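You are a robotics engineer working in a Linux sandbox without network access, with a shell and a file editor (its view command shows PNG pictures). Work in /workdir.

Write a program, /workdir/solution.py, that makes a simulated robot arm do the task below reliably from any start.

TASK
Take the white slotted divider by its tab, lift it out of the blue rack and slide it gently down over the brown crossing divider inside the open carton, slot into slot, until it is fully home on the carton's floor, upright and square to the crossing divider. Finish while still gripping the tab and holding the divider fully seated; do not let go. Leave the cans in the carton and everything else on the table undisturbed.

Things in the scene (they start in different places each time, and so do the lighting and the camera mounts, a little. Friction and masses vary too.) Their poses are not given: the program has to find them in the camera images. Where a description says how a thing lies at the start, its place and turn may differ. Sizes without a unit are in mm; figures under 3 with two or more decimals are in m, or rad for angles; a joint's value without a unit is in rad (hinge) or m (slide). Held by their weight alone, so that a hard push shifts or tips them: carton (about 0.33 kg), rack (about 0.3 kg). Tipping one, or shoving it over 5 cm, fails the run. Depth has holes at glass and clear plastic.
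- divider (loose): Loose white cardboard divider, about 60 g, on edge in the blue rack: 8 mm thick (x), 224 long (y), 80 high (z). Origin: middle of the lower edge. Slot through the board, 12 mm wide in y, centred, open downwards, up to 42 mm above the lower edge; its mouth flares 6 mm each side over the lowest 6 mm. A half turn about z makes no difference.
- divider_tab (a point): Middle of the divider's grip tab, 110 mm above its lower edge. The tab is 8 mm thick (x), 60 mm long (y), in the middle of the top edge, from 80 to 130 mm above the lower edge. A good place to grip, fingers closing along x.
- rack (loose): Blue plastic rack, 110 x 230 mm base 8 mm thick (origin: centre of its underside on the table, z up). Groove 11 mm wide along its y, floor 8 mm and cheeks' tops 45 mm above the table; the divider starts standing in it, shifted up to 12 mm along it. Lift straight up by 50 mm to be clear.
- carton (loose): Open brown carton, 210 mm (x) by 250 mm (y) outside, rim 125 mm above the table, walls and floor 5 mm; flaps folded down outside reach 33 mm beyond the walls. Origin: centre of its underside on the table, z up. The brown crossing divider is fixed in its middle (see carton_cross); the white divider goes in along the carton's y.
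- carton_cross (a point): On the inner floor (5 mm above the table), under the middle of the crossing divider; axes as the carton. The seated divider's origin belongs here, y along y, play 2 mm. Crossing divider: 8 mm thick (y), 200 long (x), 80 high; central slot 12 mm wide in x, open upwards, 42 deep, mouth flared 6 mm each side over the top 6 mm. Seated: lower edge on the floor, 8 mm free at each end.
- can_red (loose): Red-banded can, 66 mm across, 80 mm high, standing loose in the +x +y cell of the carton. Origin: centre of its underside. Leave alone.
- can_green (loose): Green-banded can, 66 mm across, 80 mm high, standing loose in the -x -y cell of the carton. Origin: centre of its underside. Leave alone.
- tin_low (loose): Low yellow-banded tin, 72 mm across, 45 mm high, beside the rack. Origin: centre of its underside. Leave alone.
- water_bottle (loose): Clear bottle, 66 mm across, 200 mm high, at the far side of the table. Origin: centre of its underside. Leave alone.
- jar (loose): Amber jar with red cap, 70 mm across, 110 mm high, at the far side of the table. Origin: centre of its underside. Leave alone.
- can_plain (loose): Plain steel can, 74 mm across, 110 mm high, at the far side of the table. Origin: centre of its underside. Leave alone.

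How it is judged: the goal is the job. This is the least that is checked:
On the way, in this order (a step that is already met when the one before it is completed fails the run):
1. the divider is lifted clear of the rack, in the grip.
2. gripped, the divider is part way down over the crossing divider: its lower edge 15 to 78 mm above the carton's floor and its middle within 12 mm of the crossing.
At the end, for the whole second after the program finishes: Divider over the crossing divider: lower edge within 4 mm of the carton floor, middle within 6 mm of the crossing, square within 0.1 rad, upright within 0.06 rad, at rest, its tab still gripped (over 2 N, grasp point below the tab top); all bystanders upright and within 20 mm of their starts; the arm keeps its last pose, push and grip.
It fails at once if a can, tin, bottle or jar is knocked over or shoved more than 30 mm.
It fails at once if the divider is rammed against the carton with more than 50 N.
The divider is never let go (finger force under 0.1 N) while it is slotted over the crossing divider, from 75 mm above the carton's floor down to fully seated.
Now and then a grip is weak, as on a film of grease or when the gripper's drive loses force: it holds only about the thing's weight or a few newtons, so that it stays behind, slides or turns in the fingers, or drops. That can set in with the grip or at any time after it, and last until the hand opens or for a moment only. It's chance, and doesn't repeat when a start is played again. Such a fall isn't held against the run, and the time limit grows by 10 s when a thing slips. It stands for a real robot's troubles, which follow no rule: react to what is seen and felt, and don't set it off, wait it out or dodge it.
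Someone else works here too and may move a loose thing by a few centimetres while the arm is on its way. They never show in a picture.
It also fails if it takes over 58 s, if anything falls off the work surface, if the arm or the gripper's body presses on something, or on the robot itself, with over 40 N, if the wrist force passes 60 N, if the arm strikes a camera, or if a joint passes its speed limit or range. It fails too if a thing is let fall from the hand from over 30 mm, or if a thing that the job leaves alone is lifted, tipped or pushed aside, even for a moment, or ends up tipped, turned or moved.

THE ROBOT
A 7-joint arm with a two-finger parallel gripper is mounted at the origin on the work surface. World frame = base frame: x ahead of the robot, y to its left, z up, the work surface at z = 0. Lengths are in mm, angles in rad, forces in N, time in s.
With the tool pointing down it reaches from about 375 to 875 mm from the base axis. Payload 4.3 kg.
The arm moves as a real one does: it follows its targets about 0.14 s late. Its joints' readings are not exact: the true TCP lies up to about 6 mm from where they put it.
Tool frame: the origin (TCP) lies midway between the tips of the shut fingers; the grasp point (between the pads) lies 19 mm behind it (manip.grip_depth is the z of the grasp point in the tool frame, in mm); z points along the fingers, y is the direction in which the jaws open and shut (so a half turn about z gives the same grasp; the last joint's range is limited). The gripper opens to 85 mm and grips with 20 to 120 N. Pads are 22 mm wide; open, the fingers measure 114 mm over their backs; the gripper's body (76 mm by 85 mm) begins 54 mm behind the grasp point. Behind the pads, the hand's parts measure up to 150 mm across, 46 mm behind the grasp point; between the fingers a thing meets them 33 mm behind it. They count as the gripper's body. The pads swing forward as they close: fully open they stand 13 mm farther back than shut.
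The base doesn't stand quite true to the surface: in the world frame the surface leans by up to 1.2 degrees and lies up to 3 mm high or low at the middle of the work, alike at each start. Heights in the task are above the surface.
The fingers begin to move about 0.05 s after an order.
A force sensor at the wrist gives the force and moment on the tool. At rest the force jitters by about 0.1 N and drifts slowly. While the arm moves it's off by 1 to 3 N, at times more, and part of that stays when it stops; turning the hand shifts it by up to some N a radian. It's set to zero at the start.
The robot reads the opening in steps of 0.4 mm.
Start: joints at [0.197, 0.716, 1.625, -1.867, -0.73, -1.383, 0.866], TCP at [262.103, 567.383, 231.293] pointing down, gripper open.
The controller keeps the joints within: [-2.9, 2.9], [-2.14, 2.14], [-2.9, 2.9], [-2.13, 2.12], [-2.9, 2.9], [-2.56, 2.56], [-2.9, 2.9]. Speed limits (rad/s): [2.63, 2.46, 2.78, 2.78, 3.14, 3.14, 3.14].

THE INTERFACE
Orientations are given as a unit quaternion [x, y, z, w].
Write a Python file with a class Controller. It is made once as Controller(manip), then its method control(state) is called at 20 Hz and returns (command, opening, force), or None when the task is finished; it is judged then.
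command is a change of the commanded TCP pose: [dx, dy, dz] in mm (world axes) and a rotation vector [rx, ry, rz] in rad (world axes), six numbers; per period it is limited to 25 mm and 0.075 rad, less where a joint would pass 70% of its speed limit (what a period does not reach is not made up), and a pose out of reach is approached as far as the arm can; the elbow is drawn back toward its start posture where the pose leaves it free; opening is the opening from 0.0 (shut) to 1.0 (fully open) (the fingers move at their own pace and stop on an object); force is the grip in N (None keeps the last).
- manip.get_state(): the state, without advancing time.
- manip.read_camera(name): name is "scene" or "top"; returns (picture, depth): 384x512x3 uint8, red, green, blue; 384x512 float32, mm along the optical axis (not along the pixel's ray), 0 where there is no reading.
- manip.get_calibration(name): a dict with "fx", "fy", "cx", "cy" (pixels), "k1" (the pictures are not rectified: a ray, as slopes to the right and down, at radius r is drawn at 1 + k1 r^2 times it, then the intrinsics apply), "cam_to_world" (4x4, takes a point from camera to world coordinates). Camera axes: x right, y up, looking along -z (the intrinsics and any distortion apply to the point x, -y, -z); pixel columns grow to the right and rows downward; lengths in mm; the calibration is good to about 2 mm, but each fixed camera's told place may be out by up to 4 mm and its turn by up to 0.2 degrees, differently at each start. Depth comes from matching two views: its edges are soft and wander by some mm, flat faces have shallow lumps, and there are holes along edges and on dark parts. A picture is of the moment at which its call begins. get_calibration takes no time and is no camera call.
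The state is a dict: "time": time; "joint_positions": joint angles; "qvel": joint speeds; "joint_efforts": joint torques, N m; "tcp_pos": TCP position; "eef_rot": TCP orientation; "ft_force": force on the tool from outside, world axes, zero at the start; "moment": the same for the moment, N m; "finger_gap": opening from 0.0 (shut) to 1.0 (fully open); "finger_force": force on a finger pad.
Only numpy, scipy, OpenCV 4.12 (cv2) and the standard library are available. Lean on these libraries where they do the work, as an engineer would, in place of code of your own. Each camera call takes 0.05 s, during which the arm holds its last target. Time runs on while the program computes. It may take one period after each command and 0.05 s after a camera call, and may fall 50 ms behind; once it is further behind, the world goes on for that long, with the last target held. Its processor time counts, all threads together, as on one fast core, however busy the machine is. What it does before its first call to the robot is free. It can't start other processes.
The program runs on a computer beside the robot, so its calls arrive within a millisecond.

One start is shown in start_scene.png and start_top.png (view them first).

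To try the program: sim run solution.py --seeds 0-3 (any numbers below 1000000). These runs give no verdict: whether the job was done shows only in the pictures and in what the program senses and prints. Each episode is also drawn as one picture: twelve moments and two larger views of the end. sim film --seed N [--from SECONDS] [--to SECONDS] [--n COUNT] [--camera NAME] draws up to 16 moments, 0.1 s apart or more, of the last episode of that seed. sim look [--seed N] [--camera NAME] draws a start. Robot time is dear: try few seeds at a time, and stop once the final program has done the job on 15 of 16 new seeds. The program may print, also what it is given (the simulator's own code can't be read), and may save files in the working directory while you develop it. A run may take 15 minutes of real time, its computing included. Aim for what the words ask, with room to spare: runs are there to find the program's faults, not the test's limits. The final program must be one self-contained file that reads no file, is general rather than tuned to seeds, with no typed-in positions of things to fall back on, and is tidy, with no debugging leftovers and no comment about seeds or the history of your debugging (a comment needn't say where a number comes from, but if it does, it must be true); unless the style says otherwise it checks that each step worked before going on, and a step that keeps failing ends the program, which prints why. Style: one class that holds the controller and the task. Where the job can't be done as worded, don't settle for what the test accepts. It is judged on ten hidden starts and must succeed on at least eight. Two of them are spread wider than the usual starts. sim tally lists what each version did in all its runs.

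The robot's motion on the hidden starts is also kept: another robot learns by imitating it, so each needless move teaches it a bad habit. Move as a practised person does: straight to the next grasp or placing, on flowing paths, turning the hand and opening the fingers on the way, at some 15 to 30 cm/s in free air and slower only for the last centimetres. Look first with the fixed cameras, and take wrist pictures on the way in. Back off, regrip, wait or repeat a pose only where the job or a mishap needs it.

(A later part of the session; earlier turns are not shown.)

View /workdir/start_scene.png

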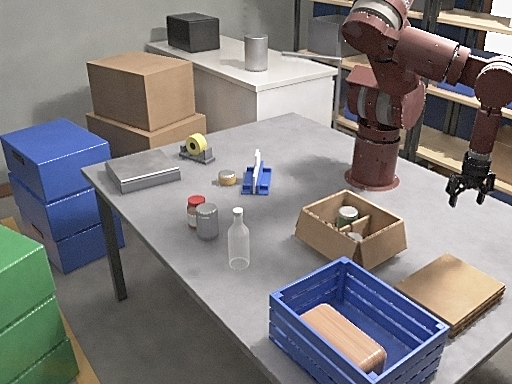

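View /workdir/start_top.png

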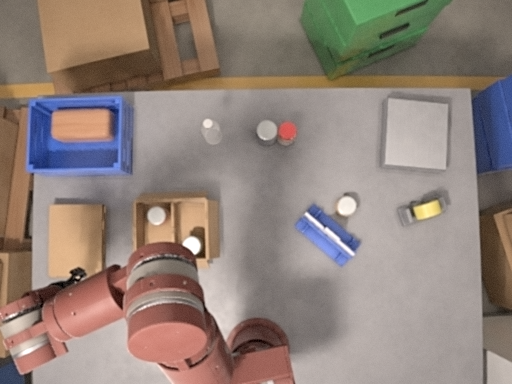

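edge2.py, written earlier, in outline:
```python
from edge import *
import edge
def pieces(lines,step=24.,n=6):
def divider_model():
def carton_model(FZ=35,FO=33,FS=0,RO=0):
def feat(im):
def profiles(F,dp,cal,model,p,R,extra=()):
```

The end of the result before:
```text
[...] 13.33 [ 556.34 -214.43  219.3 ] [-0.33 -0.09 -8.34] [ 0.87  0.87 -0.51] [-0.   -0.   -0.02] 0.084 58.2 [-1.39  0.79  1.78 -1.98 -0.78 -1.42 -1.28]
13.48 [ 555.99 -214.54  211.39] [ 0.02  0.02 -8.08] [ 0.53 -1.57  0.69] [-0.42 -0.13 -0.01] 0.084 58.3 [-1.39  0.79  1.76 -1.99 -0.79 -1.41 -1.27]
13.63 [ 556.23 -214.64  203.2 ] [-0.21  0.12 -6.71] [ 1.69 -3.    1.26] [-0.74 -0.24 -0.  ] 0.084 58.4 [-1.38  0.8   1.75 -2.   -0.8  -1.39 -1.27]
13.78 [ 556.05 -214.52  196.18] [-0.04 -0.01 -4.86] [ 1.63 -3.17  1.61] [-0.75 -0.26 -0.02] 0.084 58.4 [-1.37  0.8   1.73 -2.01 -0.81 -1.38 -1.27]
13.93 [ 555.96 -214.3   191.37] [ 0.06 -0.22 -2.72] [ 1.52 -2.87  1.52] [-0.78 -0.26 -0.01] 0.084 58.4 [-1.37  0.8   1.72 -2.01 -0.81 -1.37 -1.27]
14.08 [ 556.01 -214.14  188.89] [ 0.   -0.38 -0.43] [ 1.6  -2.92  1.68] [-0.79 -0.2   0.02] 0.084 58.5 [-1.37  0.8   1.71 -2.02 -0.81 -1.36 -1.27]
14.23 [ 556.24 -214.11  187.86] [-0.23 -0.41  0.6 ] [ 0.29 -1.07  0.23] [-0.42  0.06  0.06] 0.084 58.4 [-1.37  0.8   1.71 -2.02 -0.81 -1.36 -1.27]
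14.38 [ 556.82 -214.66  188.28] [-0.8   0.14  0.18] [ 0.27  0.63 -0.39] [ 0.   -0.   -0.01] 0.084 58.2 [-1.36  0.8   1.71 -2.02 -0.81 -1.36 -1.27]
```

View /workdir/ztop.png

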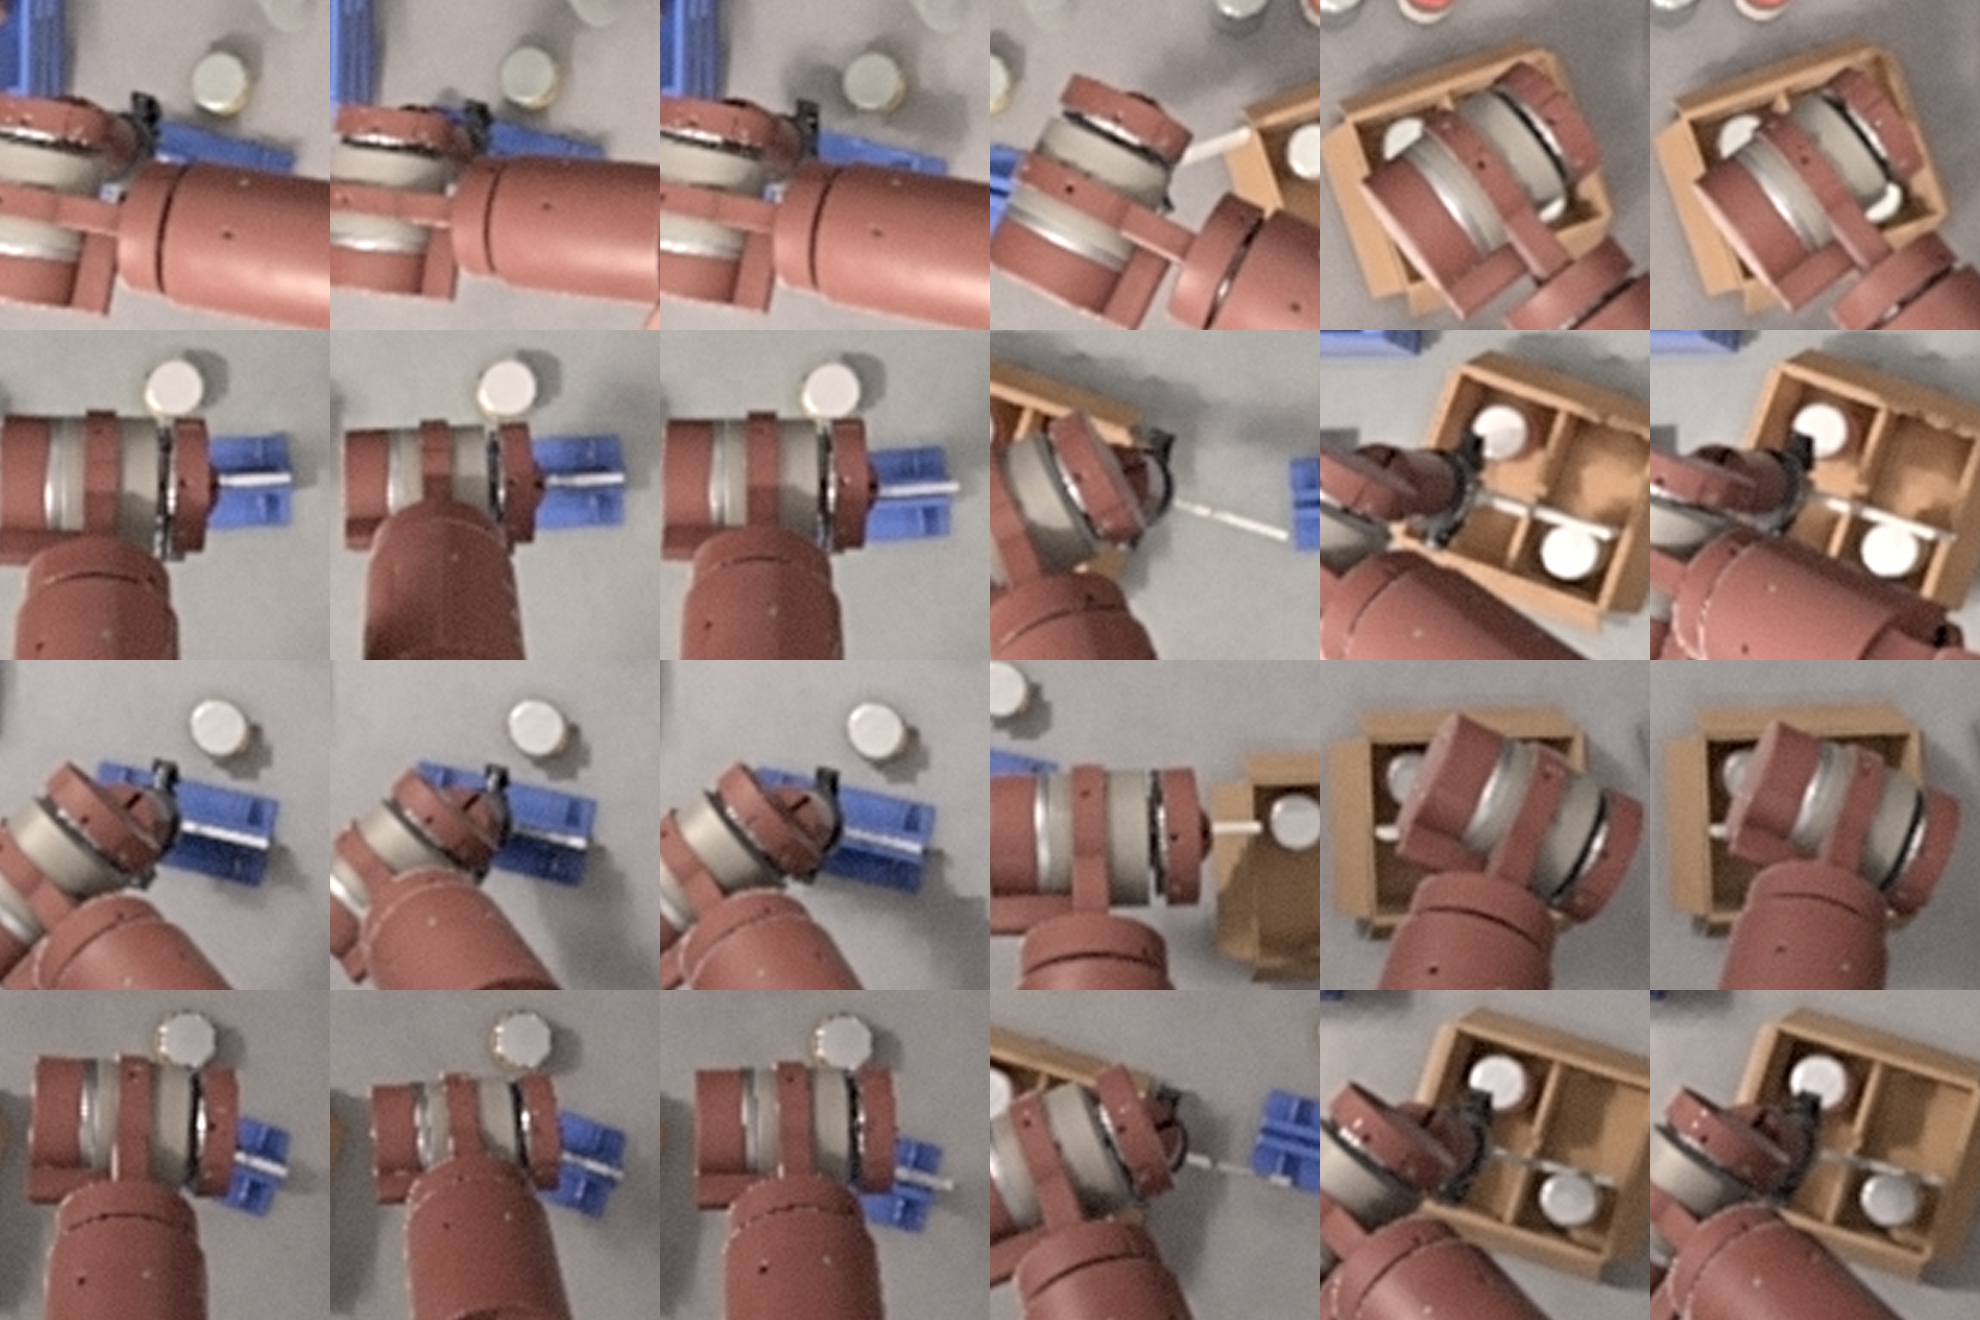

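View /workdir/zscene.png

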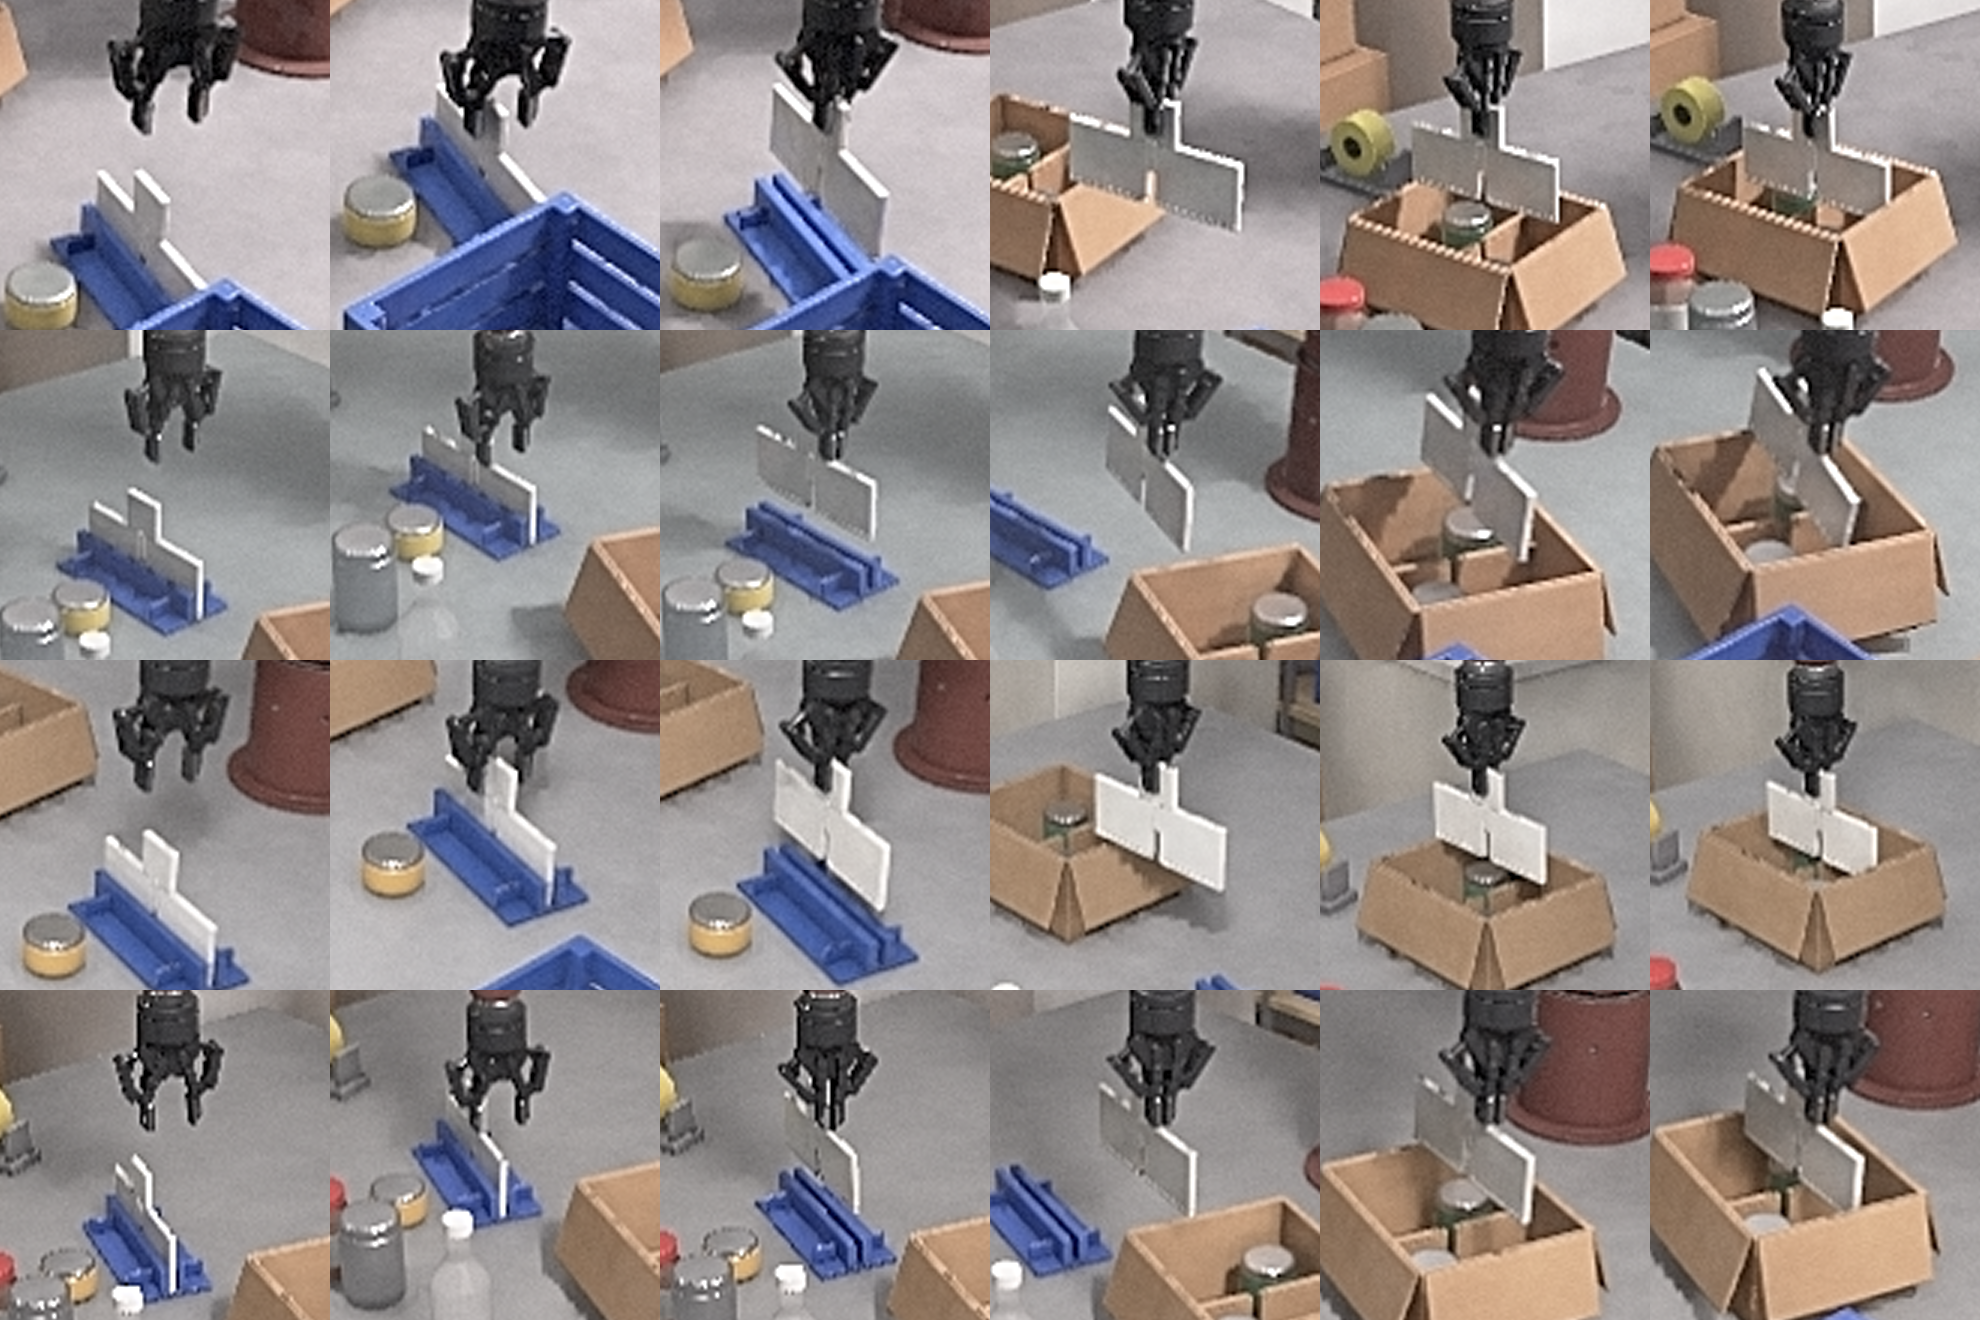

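```bash
cd /workdir; cat > v4.py <<'E'
from edge2 import *
np.set_printoptions(suppress=True,linewidth=200,precision=2)
for n in range(4):
    r=pickle.load(open('d/r%02d.pkl'%n,'rb')); L=r['log']
    q=np.array([s['joint_positions'] for s,c in L]); v=np.array([s['qvel'] for s,c in L]); p=L[0][0]['tcp_pos']+np.sum([c[:3] for s,c in L[:-1]],0)
    print(q.min(0),q.max(0),abs(v).max(0),p-L[-1][0]['tcp_pos'],r['est'][0],r['est'][2])
    for s,c in L:
        if 5.85<s['time']<6.5: print('   %.2f %.3f %.1f'%(s['time'],s['finger_gap'],s['finger_force']),s['ft_force'],s['moment'])
    print('  end',np.abs([s['moment'] for s,c in L[-45:]]).max(0))
E
python3 v4.py
cat > cal2.py <<'E'
from edge2 import *
import edge2,itertools
C=pickle.load(open('coarse.pkl','rb'))
Rt=Rot.from_rotvec([.007,.004,0]).as_matrix(); z=lambda x,y:-.004*(x-550)+.007*y
D=[load(n) for n in range(12)]
M=carton_model(RO=3.5,FS=2); V=[]
for n,d in enumerate(D):
    co=C[n][0]
    for c in('top','scene'):
        im,dp=d[c][0];F=feat(np.mean([a[0] for a in d[c]],0))
        p,R,I=fit(F,dp,d[c+'_cal'],M,np.array([co[1],co[2],z(co[1],co[2])]),Rt@Rz(co[3])); V.append((c,F,dp,d[c+'_cal'],p,R))
def sc(cls,kind=None,**k):
    M=carton_model(**k); o={'top':[], 'scene':[]}
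    if kind is not None: M[3][:]=kind
    for c,F,dp,cal,p,R in V:
        dd,J,w,ids=edge2.profiles(F,dp,cal,M,p,R); m=(ids<24)&np.isin(ids%6,cls); o[c]+=list(dd[m,24])
    return [np.mean(o[c]).round(1) for c in o]
for FZ in (27,31,35,39,43): print(FZ,[(FO,*map(float,sc([2],2,FZ=FZ,FO=FO,FS=2))) for FO in(31,33,35,37)])
for FS in (0,1,2,3): print(FS,[(FO,*map(float,sc([3,4],FS=FS,FO=FO))) for FO in(31,33,35,37)])
E
python3 cal2.py
```

```text
[-1.41  0.71  1.45 -2.04 -0.99 -1.48 -1.28] [ 0.2   0.95  1.9  -1.76 -0.7  -1.28  0.87] [0.73 0.19 0.38 0.35 0.2  0.18 0.91] [-0.8   0.14  0.18] [ 556.01 -214.52   -1.55] [579.34 301.86   9.98]
   5.88 0.446 0.0 [ 0.05  0.09 -0.12] [-0.   -0.01  0.  ]
   5.93 0.358 0.0 [ 0.1   0.13 -0.17] [-0.01 -0.01 -0.  ]
   5.98 0.270 0.1 [-0.19  0.02  0.05] [-0.02 -0.02 -0.  ]
   6.03 0.181 0.1 [ 0.16 -0.06  0.34] [-0.02 -0.05 -0.  ]
   6.08 0.098 22.9 [ 7.08 -1.89  6.1 ] [-0.42 -1.7   0.07]
   6.13 0.084 58.2 [-0.35  0.08  1.48] [-0.04  0.19  0.01]
   6.18 0.084 58.3 [-0.83  0.06  1.21] [-0.01  0.24  0.02]
   6.23 0.084 58.9 [-1.26  0.26  4.98] [ 0.    0.37 -0.01]
   6.28 0.084 59.1 [-1.88  0.02  6.16] [-0.01  0.52 -0.02]
   6.33 0.084 58.9 [-2.19  0.4   4.8 ] [ 0.03  0.57 -0.03]
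   6.38 0.084 58.7 [-1.97  0.34  4.09] [ 0.03  0.51 -0.03]
   6.43 0.084 58.8 [-1.92  0.73  5.3 ] [ 0.08  0.57 -0.04]
   6.48 0.084 59.2 [-1.21  0.77  7.21] [ 0.11  0.39 -0.03]
  end [0.93 0.32 0.06]
[-0.36  0.17  0.18 -2.12 -0.73 -1.38 -1.63] [ 0.28  0.72  1.79 -1.82 -0.09 -0.61  0.87] [0.89 1.37 2.11 0.48 1.19 1.17 1.71] [ 12.51 -32.51   3.45] [487.69 295.98   2.34] [ 484.05 -148.85    7.14]
   5.88 0.446 0.0 [-0.68 -0.08  0.06] [ 0.01  0.02 -0.  ]
   5.93 0.358 0.0 [-0.73  0.19 -0.15] [0.01 0.03 0.  ]
   5.98 0.270 0.1 [-0.54  0.03  0.16] [ 0.01 -0.04  0.  ]
   6.03 0.181 0.2 [ 0.09 -0.07  0.11] [-0.   -0.09 -0.  ]
   6.08 0.098 21.8 [6.21 0.37 5.9 ] [ 0.   -1.6   0.09]
   6.13 0.074 58.5 [-0.59  0.98 14.73] [-0.03 -0.06  0.06]
   6.18 0.074 58.4 [-0.72  1.72  8.01] [0.18 0.   0.06]
   6.23 0.074 58.4 [-0.79  1.67  6.35] [0.19 0.03 0.06]
   6.28 0.074 58.4 [-0.89  1.72  6.4 ] [0.19 0.02 0.06]
   6.33 0.074 58.4 [-0.68  1.66  6.45] [0.2  0.03 0.05]
   6.38 0.074 58.4 [-0.75  1.72  6.44] [0.18 0.03 0.06]
   6.43 0.074 58.4 [-0.77  1.67  6.54] [0.19 0.03 0.05]
   6.48 0.074 58.4 [-0.76  1.74  6.48] [0.18 0.02 0.05]
  end [0.69 0.27 0.08]
[-0.91  0.14  0.32 -2.12 -0.73 -1.38 -2.07] [ 0.2   0.72  1.8  -1.87 -0.07 -0.66  0.87] [0.55 1.18 1.51 0.28 0.95 1.04 1.47] [-0.12 -0.3  -0.42] [ 385.72 -305.18   -1.46] [472.72 167.81   9.49]
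   5.88 0.446 0.0 [ 0.08  0.06 -0.23] [-0.01 -0.   -0.  ]
   5.92 0.358 0.0 [-0.05 -0.04 -0.22] [ 0.   -0.01 -0.01]
   5.97 0.270 0.0 [ 0.18 -0.06 -0.21] [-0.   -0.01  0.01]
   6.03 0.181 0.0 [ 0.03 -0.11 -0.14] [ 0.  0. -0.]
   6.08 0.093 11.8 [ 3.54 -1.34  1.57] [-0.28 -1.09  0.01]
   6.12 0.084 58.6 [-0.5   3.   10.32] [ 0.56  0.28 -0.02]
   6.17 0.084 58.6 [-0.42  3.58 10.85] [0.66 0.23 0.  ]
   6.22 0.084 58.6 [-0.47  3.57 10.72] [ 0.65  0.22 -0.01]
   6.28 0.084 58.6 [-0.39  3.47 10.65] [ 0.65  0.22 -0.  ]
   6.33 0.084 58.6 [-0.42  3.63 10.82] [ 0.65  0.22 -0.01]
   6.38 0.084 58.6 [-0.47  3.62 10.7 ] [ 0.65  0.23 -0.01]
   6.42 0.084 58.6 [-0.44  3.58 10.82] [ 0.65  0.22 -0.01]
   6.47 0.084 58.6 [-0.54  3.52 10.73] [ 0.65  0.22 -0.  ]
  end [0.09 0.05 0.02]
[-0.65  0.17  0.25 -2.12 -0.73 -1.38 -1.3 ] [ 0.23  0.72  1.78 -1.87 -0.1  -0.67  0.87] [0.86 1.34 2.1  0.49 1.18 1.1  1.63] [ 15.13 -37.22   3.06] [479.07 204.58   1.71] [ 511.24 -198.29    6.76]
   5.88 0.446 0.7 [ 1.25 -0.82  1.9 ] [-0.11 -0.28  0.02]
   5.92 0.358 0.6 [ 0.76 -0.67  1.54] [-0.09 -0.23  0.01]
   5.97 0.270 0.6 [ 1.12 -0.35  1.4 ] [-0.08 -0.24  0.01]
   6.03 0.181 0.6 [ 1.28 -0.25  1.5 ] [-0.08 -0.26  0.02]
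   6.08 0.098 23.7 [ 6.88 -1.96  8.19] [-0.57 -1.68  0.1 ]
   6.12 0.074 58.5 [ 1.81  3.64 16.64] [ 0.4  -0.34  0.07]
   6.17 0.074 58.3 [1.49 2.96 8.87] [ 0.37 -0.29  0.07]
   6.22 0.074 58.3 [1.29 2.51 7.23] [ 0.31 -0.24  0.06]
   6.28 0.074 58.3 [1.3  2.55 7.3 ] [ 0.32 -0.25  0.07]
   6.33 0.074 58.3 [1.32 2.48 7.35] [ 0.32 -0.24  0.06]
   6.38 0.074 58.3 [1.3  2.56 7.33] [ 0.32 -0.24  0.06]
   6.42 0.074 58.3 [1.31 2.41 7.33] [ 0.32 -0.25  0.06]
   6.47 0.074 58.3 [1.28 2.5  7.34] [ 0.32 -0.25  0.06]
  end [0.1  0.04 0.02]
27 [(31, 10.0, 20.4), (33, 12.3, 19.8), (35, 13.5, 16.2), (37, 12.5, 12.7)]
31 [(31, 10.3, 25.5), (33, 12.6, 18.7), (35, 13.6, 18.0), (37, 12.1, 17.4)]
35 [(31, 10.6, 34.2), (33, 13.0, 35.2), (35, 13.6, 28.5), (37, 11.6, 19.5)]
39 [(31, 10.9, 13.7), (33, 13.2, 23.3), (35, 13.3, 32.4), (37, 11.0, 34.5)]
43 [(31, 11.3, 7.1), (33, 13.3, 8.6), (35, 12.9, 13.5), (37, 10.4, 20.5)]
0 [(31, 13.8, 45.5), (33, 13.0, 45.5), (35, 12.4, 41.3), (37, 11.5, 35.2)]
1 [(31, 15.0, 50.3), (33, 14.3, 50.9), (35, 13.7, 45.6), (37, 12.8, 38.1)]
2 [(31, 15.4, 51.2), (33, 14.9, 51.8), (35, 14.4, 47.1), (37, 13.5, 40.1)]
3 [(31, 15.1, 47.0), (33, 14.9, 47.8), (35, 14.6, 44.1), (37, 13.8, 38.6)]
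```

```bash
cd /workdir; cat > v5.py <<'E'
from edge2 import *
np.set_printoptions(suppress=True,linewidth=200,precision=2)
for n in (1,2):
  r=pickle.load(open('d/r%02d.pkl'%n,'rb')); p=r['log'][0][0]['tcp_pos'].copy()
  for i,(st,c) in enumerate(r['log']):
    if i%4==0 and (st['time']<4.6 or st['time']>9): print('%.2f'%st['time'],st['tcp_pos'],'r%.0f'%np.hypot(*st['tcp_pos'][:2]),p-st['tcp_pos'],st['joint_positions'],st['qvel'])
    if c is not None:p+=c[:3]
E
python3 v5.py
```

```text
0.00 [262.07 567.16 230.93] r625 [0. 0. 0.] [ 0.2   0.72  1.62 -1.87 -0.73 -1.38  0.87] [-0. -0. -0.  0.  0.  0.  0.]
0.73 [263.01 566.92 231.88] r625 [ 1.89 -8.88 -1.26] [ 0.19  0.71  1.63 -1.87 -0.73 -1.38  0.87] [-0.07 -0.03  0.04 -0.03 -0.    0.   -0.04]
0.93 [266.22 553.02 231.63] r614 [  6.64 -20.65  -1.85] [ 0.15  0.7   1.65 -1.9  -0.71 -1.36  0.85] [-0.35 -0.12  0.19 -0.32  0.12  0.14 -0.12]
1.13 [276.59 520.97 230.29] r590 [  8.56 -28.28  -1.84] [ 0.06  0.67  1.7  -1.98 -0.69 -1.33  0.82] [-0.55 -0.18  0.32 -0.4   0.18  0.2  -0.21]
1.33 [290.07 478.01 229.04] r559 [ 10.94 -36.45  -2.29] [-0.07  0.63  1.78 -2.07 -0.64 -1.29  0.76] [-0.74 -0.28  0.38 -0.48  0.3   0.34 -0.51]
1.53 [297.28 435.73 222.96] r527 [ 22.35 -54.2    1.8 ] [-0.14  0.45  1.66 -2.12 -0.47 -1.11  0.49] [ 0.29 -1.37 -1.78  0.04  1.17  0.98 -1.71]
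1.73 [325.04 381.   227.07] r501 [ 15.17 -65.88  -4.52] [-0.    0.24  1.25 -2.12 -0.29 -0.98  0.16] [ 0.88 -0.57 -1.96  0.    0.66  0.41 -1.6 ]
1.93 [338.79 325.84 223.12] r470 [ 23.19 -80.94  -2.9 ] [ 0.17  0.18  0.87 -2.12 -0.19 -0.92 -0.16] [ 0.74 -0.11 -1.84  0.    0.4   0.2  -1.53]
2.13 [359.27 253.86 218.42] r440 [ 24.87 -80.45  -0.58] [ 0.27  0.17  0.56 -2.12 -0.13 -0.89 -0.45] [ 0.24 -0.01 -1.26  0.    0.22  0.12 -1.38]
2.33 [379.54 184.23 216.52] r422 [ 26.38 -81.05  -1.01] [ 0.27  0.17  0.37 -2.12 -0.1  -0.87 -0.71] [-0.25  0.01 -0.66  0.    0.1   0.08 -1.24]
2.53 [398.42 115.39 213.58] r415 [ 28.08 -78.6   -0.27] [ 0.17  0.18  0.28 -2.12 -0.09 -0.86 -0.95] [-0.63  0.07 -0.24  0.    0.02  0.04 -1.1 ]
2.73 [414.37  49.63 209.3 ] r417 [ 30.74 -72.88   2.02] [ 0.04  0.2   0.24 -2.11 -0.09 -0.85 -1.15] [-0.61  0.14 -0.18  0.16 -0.    0.   -0.97]
2.93 [433.83  -6.33 207.55] r434 [ 27.14 -68.05   2.06] [-0.07  0.23  0.22 -2.07 -0.09 -0.85 -1.33] [-0.52  0.17 -0.1   0.21 -0.    0.   -0.79]
3.13 [450.37 -52.43 205.51] r453 [ 22.9  -61.63   2.79] [-0.16  0.27  0.2  -2.02 -0.09 -0.86 -1.47] [-0.41  0.17 -0.04  0.22 -0.03 -0.05 -0.58]
3.33 [461.49 -87.98 204.27] r470 [ 19.73 -51.74   3.17] [-0.23  0.3   0.2  -1.98 -0.09 -0.87 -1.57] [-0.28  0.12 -0.    0.17 -0.02 -0.04 -0.37]
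3.53 [ 467.28 -111.82  204.02] r480 [ 16.77 -37.03   3.12] [-0.28  0.32  0.2  -1.96 -0.1  -0.88 -1.62] [-0.16  0.06  0.03  0.09 -0.06 -0.04 -0.13]
3.83 [ 471.7  -115.89  203.43] r486 [ 12.35 -32.96  -7.19] [-0.3   0.32  0.22 -1.95 -0.11 -0.88 -1.62] [-0.02  0.03  0.05 -0.   -0.06  0.03  0.  ]
4.03 [ 474.92 -116.69  188.31] r489 [  9.13 -32.16 -14.52] [-0.3   0.34  0.22 -1.97 -0.12 -0.83 -1.61] [ 0.    0.18  0.   -0.17 -0.07  0.28  0.07]
4.23 [ 470.13 -116.68  161.74] r484 [ 13.92 -32.17  -6.56] [-0.3   0.38  0.22 -2.   -0.14 -0.78 -1.6 ] [ 0.02  0.18 -0.05 -0.1  -0.06  0.26  0.05]
4.43 [ 469.91 -117.87  148.72] r484 [ 14.14 -30.98   3.42] [-0.29  0.41  0.21 -2.01 -0.15 -0.75 -1.59] [ 0.03  0.03 -0.02 -0.02 -0.01  0.06  0.02]
9.03 [ 472.49 -117.13  223.6 ] r487 [ 11.56 -31.72  14.94] [-0.32  0.29  0.24 -1.93 -0.11 -0.93 -1.62] [-0.13 -0.19  0.15  0.12  0.02 -0.3  -0.01]
9.33 [ 473.03 -116.33  239.89] r487 [ 11.05 -28.78   2.29] [-0.36  0.26  0.28 -1.92 -0.11 -0.97 -1.62] [-0.05 -0.    0.05  0.   -0.   -0.01  0.09]
9.53 [ 474.02 -107.8   239.36] r486 [ 10.28 -10.99   3.13] [-0.36  0.26  0.31 -1.93 -0.11 -0.97 -1.57] [ 0.05 -0.06  0.17 -0.1  -0.03 -0.    0.46]
9.73 [472.88 -76.55 239.46] r479 [11.77  1.1   3.54] [-0.32  0.25  0.34 -1.95 -0.11 -0.97 -1.44] [ 0.31 -0.08  0.13 -0.09 -0.    0.    0.79]
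9.93 [474.28 -29.73 240.55] r475 [10.78  4.9   3.04] [-0.24  0.23  0.36 -1.96 -0.11 -0.97 -1.26] [ 0.43 -0.04  0.12 -0.04 -0.01 -0.    0.96]
10.13 [474.37  21.45 241.05] r475 [11.09  1.9   3.11] [-0.16  0.23  0.38 -1.97 -0.12 -0.97 -1.07] [ 0.42  0.    0.12  0.   -0.02 -0.03  0.95]
10.33 [470.96  65.97 241.08] r476 [14.79 -6.58  3.49] [-0.08  0.23  0.41 -1.96 -0.12 -0.98 -0.89] [ 0.31  0.02  0.13  0.02 -0.03 -0.04  0.75]
10.53 [471.19  96.27 241.36] r481 [ 14.68 -22.7    3.38] [-0.04  0.24  0.43 -1.96 -0.13 -0.99 -0.78] [ 0.11  0.03  0.11  0.04 -0.03 -0.02  0.36]
10.73 [472.02 105.22 241.5 ] r484 [ 13.85 -31.66   3.24] [-0.03  0.24  0.45 -1.95 -0.13 -0.99 -0.74] [-0.01 -0.    0.06 -0.   -0.03 -0.    0.06]
11.03 [473.62 106.25 241.78] r485 [ 12.31 -24.48   2.69] [-0.04  0.24  0.46 -1.95 -0.14 -0.99 -0.73] [-0.    0.    0.04  0.   -0.02 -0.01  0.09]
11.23 [473.03 118.66 241.21] r488 [13.17 -5.41  2.22] [-0.03  0.24  0.48 -1.95 -0.15 -0.99 -0.69] [ 0.15  0.05  0.17  0.02 -0.06 -0.03  0.33]
11.43 [472.88 156.53 239.58] r498 [13.69  2.78  2.31] [ 0.01  0.26  0.53 -1.94 -0.16 -1.   -0.6 ] [ 0.25  0.11  0.24  0.12 -0.12 -0.06  0.51]
11.63 [473.49 205.15 238.01] r516 [13.5   5.08  2.18] [ 0.06  0.29  0.58 -1.91 -0.19 -1.02 -0.49] [ 0.23  0.17  0.32  0.17 -0.17 -0.1   0.59]
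11.83 [473.83 255.72 236.19] r538 [13.54  0.58  2.47] [ 0.1   0.33  0.65 -1.87 -0.23 -1.04 -0.37] [ 0.15  0.2   0.37  0.2  -0.22 -0.13  0.56]
12.03 [474.09 298.52 234.52] r560 [ 13.53 -10.73   3.09] [ 0.11  0.36  0.73 -1.84 -0.28 -1.07 -0.27] [ 0.01  0.18  0.4   0.15 -0.22 -0.13  0.45]
12.23 [472.36 326.52 233.39] r574 [ 15.33 -30.54   3.95] [ 0.11  0.39  0.8  -1.82 -0.32 -1.09 -0.2 ] [-0.11  0.07  0.34  0.01 -0.14 -0.06  0.23]
12.43 [475.71 333.38 236.11] r581 [ 11.98 -37.4    1.23] [ 0.07  0.39  0.87 -1.82 -0.34 -1.09 -0.17] [-0.22 -0.    0.29 -0.05 -0.09 -0.02  0.13]
12.73 [474.74 327.95 234.53] r577 [ 12.95 -31.97   2.62] [ 0.01  0.39  0.94 -1.85 -0.36 -1.1  -0.14] [-0.09 -0.    0.11 -0.03 -0.03 -0.01  0.04]
12.93 [476.   327.47 233.91] r578 [ 11.69 -31.49  -0.92] [-0.01  0.4   0.96 -1.85 -0.37 -1.1  -0.12] [-0.13  0.03  0.21 -0.07 -0.09 -0.    0.1 ]
13.13 [473.45 326.56 227.44] r575 [ 14.24 -30.58  -2.54] [-0.03  0.41  1.   -1.87 -0.39 -1.1  -0.1 ] [-0.11  0.07  0.16 -0.1  -0.11  0.06  0.12]
13.33 [474.86 326.66 218.07] r576 [ 12.83 -30.68  -3.22] [-0.05  0.42  1.03 -1.89 -0.41 -1.08 -0.08] [-0.07  0.08  0.1  -0.09 -0.12  0.08  0.12]
13.53 [475.26 328.59 208.48] r578 [ 12.43 -32.6   -3.69] [-0.06  0.44  1.05 -1.91 -0.44 -1.06 -0.05] [-0.03  0.08  0.08 -0.08 -0.12  0.09  0.11]
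13.73 [474.85 328.16 198.66] r577 [ 12.84 -32.17  -1.96] [-0.07  0.45  1.06 -1.92 -0.46 -1.05 -0.03] [-0.02  0.07  0.04 -0.07 -0.1   0.08  0.09]
13.93 [474.91 328.19 191.78] r577 [ 12.78 -32.21   0.76] [-0.07  0.47  1.07 -1.93 -0.48 -1.04 -0.02] [-0.03  0.05  0.04 -0.05 -0.06  0.03  0.07]
14.13 [474.8  328.12 188.87] r577 [ 12.89 -32.14   3.48] [-0.08  0.47  1.07 -1.94 -0.48 -1.04 -0.01] [-0.03  0.01  0.05 -0.01 -0.02 -0.    0.03]
14.33 [475.12 328.43 188.89] r578 [ 12.57 -32.44   3.45] [-0.08  0.47  1.08 -1.94 -0.49 -1.04 -0.  ] [-0.03  0.01  0.05 -0.01 -0.02 -0.    0.02]
0.00 [262.04 567.17 230.9 ] r625 [0. 0. 0.] [ 0.2   0.72  1.62 -1.87 -0.73 -1.38  0.87] [ 0.  0. -0. -0. -0. -0. -0.]
0.72 [262.5  567.12 231.45] r625 [ 2.22 -5.04 -0.82] [ 0.2   0.71  1.62 -1.87 -0.73 -1.38  0.87] [-0.03 -0.01  0.02  0.   -0.   -0.   -0.01]
0.93 [266.92 560.46 232.09] r621 [  5.36 -12.7   -2.23] [ 0.17  0.71  1.64 -1.88 -0.72 -1.38  0.85] [-0.21 -0.06  0.1  -0.17  0.07  0.08 -0.08]
1.12 [276.25 540.71 229.99] r607 [  7.7  -15.08  -1.32] [ 0.12  0.69  1.66 -1.92 -0.71 -1.36  0.83] [-0.32 -0.08  0.14 -0.22  0.08  0.1  -0.14]
1.32 [289.73 516.46 228.96] r592 [  9.26 -19.35  -1.82] [ 0.05  0.68  1.69 -1.97 -0.69 -1.34  0.8 ] [-0.41 -0.09  0.2  -0.26  0.09  0.11 -0.2 ]
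1.52 [305.61 486.15 227.32] r574 [ 11.05 -22.52  -1.97] [-0.05  0.66  1.74 -2.03 -0.67 -1.31  0.75] [-0.5  -0.1   0.24 -0.28  0.11  0.12 -0.26]
1.73 [323.77 451.43 225.36] r556 [ 12.43 -24.84  -2.  ] [-0.15  0.64  1.79 -2.08 -0.65 -1.29  0.69] [-0.55 -0.13  0.22 -0.27  0.14  0.17 -0.37]
1.93 [337.28 419.49 221.27] r538 [ 19.58 -32.07  -0.  ] [-0.24  0.55  1.75 -2.12 -0.57 -1.18  0.52] [-0.13 -1.02 -1.03 -0.    0.91  1.04 -1.44]
2.12 [369.7  369.83 223.46] r523 [  8.2  -22.28  -4.33] [-0.22  0.34  1.48 -2.12 -0.41 -1.03  0.24] [ 0.21 -0.72 -1.23  0.    0.54  0.44 -1.25]
2.33 [388.95 333.54 223.02] r512 [  9.61 -25.15  -6.  ] [-0.18  0.27  1.29 -2.12 -0.33 -0.97  0.02] [ 0.08 -0.14 -0.73 -0.    0.28  0.2  -0.94]
2.52 [406.53 296.93 218.29] r503 [ 11.56 -25.58  -3.25] [-0.18  0.25  1.17 -2.12 -0.29 -0.94 -0.15] [-0.05 -0.07 -0.48  0.    0.13  0.1  -0.73]
2.73 [424.47 262.16 216.25] r499 [ 11.3  -24.3   -3.01] [-0.21  0.24  1.1  -2.12 -0.27 -0.93 -0.28] [-0.22 -0.02 -0.23 -0.    0.04  0.05 -0.57]
2.92 [441.31 229.75 214.7 ] r498 [  9.5  -20.41  -2.99] [-0.26  0.24  1.07 -2.12 -0.27 -0.92 -0.38] [-0.28  0.   -0.08  0.   -0.    0.02 -0.43]
3.12 [453.65 202.59 213.5 ] r497 [  8.83 -15.37  -2.97] [-0.31  0.24  1.06 -2.12 -0.27 -0.92 -0.45] [-0.22  0.03 -0.05  0.    0.    0.   -0.32]
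3.33 [461.69 180.9  210.24] r496 [ 8.35 -8.   -0.47] [-0.35  0.25  1.05 -2.12 -0.27 -0.92 -0.51] [-0.13  0.06 -0.06  0.01 -0.06  0.   -0.21]
3.52 [469.64 170.46 209.12] r500 [ 3.08 -2.65  0.37] [-0.37  0.26  1.04 -2.11 -0.28 -0.92 -0.54] [-0.05  0.03 -0.02  0.05 -0.02  0.   -0.09]
3.83 [473.46 167.15 208.52] r502 [-0.74  0.66 -9.94] [-0.37  0.26  1.03 -2.11 -0.28 -0.91 -0.55] [ 0.13  0.05 -0.19  0.   -0.07  0.1   0.  ]
4.03 [477.33 167.22 194.51] r506 [ -4.62   0.6  -18.38] [-0.3   0.29  0.94 -2.11 -0.31 -0.88 -0.55] [ 0.48  0.2  -0.6  -0.   -0.13  0.25 -0.  ]
4.22 [477.44 167.53 171.65] r506 [ -4.73   0.29 -14.11] [-0.2   0.33  0.82 -2.11 -0.33 -0.82 -0.55] [ 0.43  0.2  -0.52 -0.01 -0.1   0.24  0.  ]
4.42 [475.41 167.71 156.58] r504 [-2.69  0.1  -2.09] [-0.15  0.36  0.76 -2.11 -0.34 -0.79 -0.55] [ 0.1   0.05 -0.1  -0.02 -0.02  0.06 -0.  ]
9.03 [474.05 168.56 229.85] r503 [-1.34 -0.74 11.04] [-0.07  0.25  0.64 -1.99 -0.19 -0.95 -0.7 ] [-0.06 -0.18  0.04  0.17  0.14 -0.28 -0.12]
9.32 [473.76 168.13 245.56] r503 [-1.77 -4.3  -1.08] [-0.08  0.23  0.65 -1.97 -0.17 -0.99 -0.72] [-0.02 -0.    0.01 -0.    0.01 -0.01 -0.05]
9.53 [472.33 160.23 245.46] r499 [ -5.49 -24.39  -1.03] [-0.1   0.23  0.65 -1.97 -0.16 -0.99 -0.77] [-0.18 -0.09 -0.02 -0.11  0.08 -0.   -0.41]
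9.72 [464.64 125.55 245.09] r481 [ -6.28 -35.78  -0.76] [-0.15  0.2   0.63 -2.01 -0.14 -0.98 -0.89] [-0.32 -0.17 -0.17 -0.19  0.13  0.08 -0.76]
9.93 [455.94  75.22 245.64] r462 [ -7.48 -39.27  -1.42] [-0.22  0.17  0.59 -2.04 -0.11 -0.97 -1.06] [-0.38 -0.14 -0.24 -0.15  0.12  0.07 -0.95]
10.12 [446.18  20.95 245.67] r447 [ -7.14 -36.24  -1.55] [-0.3   0.15  0.54 -2.06 -0.09 -0.96 -1.25] [-0.38 -0.07 -0.27 -0.08  0.08  0.04 -0.94]
10.32 [437.35 -27.42 245.46] r438 [ -5.36 -26.19  -1.42] [-0.37  0.14  0.49 -2.07 -0.08 -0.95 -1.42] [-0.33 -0.01 -0.19 -0.01  0.04  0.01 -0.73]
10.53 [431.13 -59.47 245.23] r435 [-1.91 -9.21 -1.21] [-0.42  0.14  0.46 -2.07 -0.07 -0.95 -1.54] [-0.17 -0.   -0.08 -0.    0.01  0.   -0.34]
10.72 [430.34 -67.76 245.14] r436 [-1.12 -0.92 -1.12] [-0.44  0.14  0.46 -2.07 -0.07 -0.95 -1.57] [-0.    0.   -0.01 -0.    0.    0.02 -0.04]
11.03 [429.01 -68.82 244.23] r434 [-1.4  -8.59 -0.6 ] [-0.44  0.14  0.45 -2.08 -0.07 -0.94 -1.57] [-0.01 -0.   -0.02 -0.   -0.    0.01 -0.09]
11.22 [425.33 -84.65 244.12] r434 [ -3.88 -26.23  -1.97] [-0.46  0.14  0.44 -2.08 -0.07 -0.94 -1.62] [-0.25  0.01 -0.13 -0.   -0.    0.01 -0.36]
11.43 [ 413.94 -123.99  240.98] r432 [ -1.49 -35.86  -1.01] [-0.52  0.15  0.41 -2.07 -0.07 -0.94 -1.71] [-0.38  0.1  -0.18  0.08 -0.    0.01 -0.55]
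11.62 [ 405.53 -173.69  238.6 ] r441 [ -3.04 -40.32  -1.02] [-0.61  0.17  0.37 -2.04 -0.07 -0.94 -1.83] [-0.44  0.16 -0.18  0.17 -0.   -0.   -0.59]
11.82 [ 397.65 -227.25  236.05] r458 [ -4.17 -35.73  -0.64] [-0.7   0.21  0.34 -2.   -0.08 -0.94 -1.94] [-0.42  0.19 -0.13  0.22 -0.04  0.   -0.52]
12.03 [ 389.83 -272.46  233.78] r476 [ -2.51 -23.99   0.14] [-0.77  0.25  0.32 -1.96 -0.09 -0.95 -2.03] [-0.34  0.16 -0.01  0.19 -0.05 -0.04 -0.33]
12.22 [ 383.03 -300.79  232.67] r487 [ 2.69 -4.39  0.87] [-0.83  0.27  0.33 -1.93 -0.1  -0.96 -2.07] [-0.22  0.05  0.13  0.06 -0.08 -0.05 -0.07]
12.43 [ 386.92 -303.85  233.21] r492 [-1.2  -1.32  0.33] [-0.86  0.27  0.36 -1.93 -0.11 -0.96 -2.07] [-0.09 -0.    0.15 -0.   -0.03 -0.01 -0.  ]
12.72 [ 387.46 -305.31  234.79] r493 [-1.74  0.13 -1.44] [-0.88  0.26  0.39 -1.94 -0.12 -0.96 -2.06] [-0.05 -0.02  0.05 -0.04 -0.01 -0.    0.02]
12.93 [ 384.96 -304.77  233.18] r491 [ 0.75 -0.41 -4.  ] [-0.89  0.26  0.4  -1.94 -0.13 -0.96 -2.06] [-0.06 -0.    0.09 -0.04 -0.03  0.    0.04]
13.12 [ 385.7  -304.81  229.02] r492 [ 0.01 -0.36 -7.92] [-0.9   0.26  0.42 -1.96 -0.13 -0.95 -2.05] [-0.04  0.03  0.05 -0.07 -0.04  0.12  0.04]
13.32 [ 385.24 -305.04  218.75] r491 [ 0.48 -0.14 -7.71] [-0.91  0.28  0.42 -1.97 -0.14 -0.92 -2.04] [-0.    0.08  0.   -0.07 -0.05  0.13  0.04]
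13.53 [ 385.2  -305.38  207.52] r492 [ 0.52  0.21 -6.54] [-0.91  0.29  0.42 -1.98 -0.15 -0.9  -2.03] [ 0.    0.07  0.   -0.06 -0.04  0.13  0.04]
13.72 [ 385.91 -305.07  198.26] r492 [-0.19 -0.11 -5.37] [-0.9   0.31  0.42 -2.   -0.16 -0.87 -2.02] [ 0.04  0.06 -0.03 -0.05 -0.04  0.11  0.03]
13.93 [ 385.5  -304.88  191.4 ] r491 [ 0.22 -0.3  -2.67] [-0.9   0.32  0.42 -2.   -0.17 -0.86 -2.02] [ 0.02  0.04 -0.02 -0.03 -0.02  0.06  0.02]
14.12 [ 385.77 -304.64  188.95] r492 [-0.05 -0.53 -0.41] [-0.9   0.32  0.41 -2.01 -0.17 -0.85 -2.02] [ 0.    0.   -0.   -0.   -0.    0.01  0.  ]
14.32 [ 385.86 -304.87  188.98] r492 [-0.15 -0.3  -0.44] [-0.9   0.32  0.41 -2.01 -0.17 -0.85 -2.02] [-0. -0. -0.  0. -0.  0.  0.]
```

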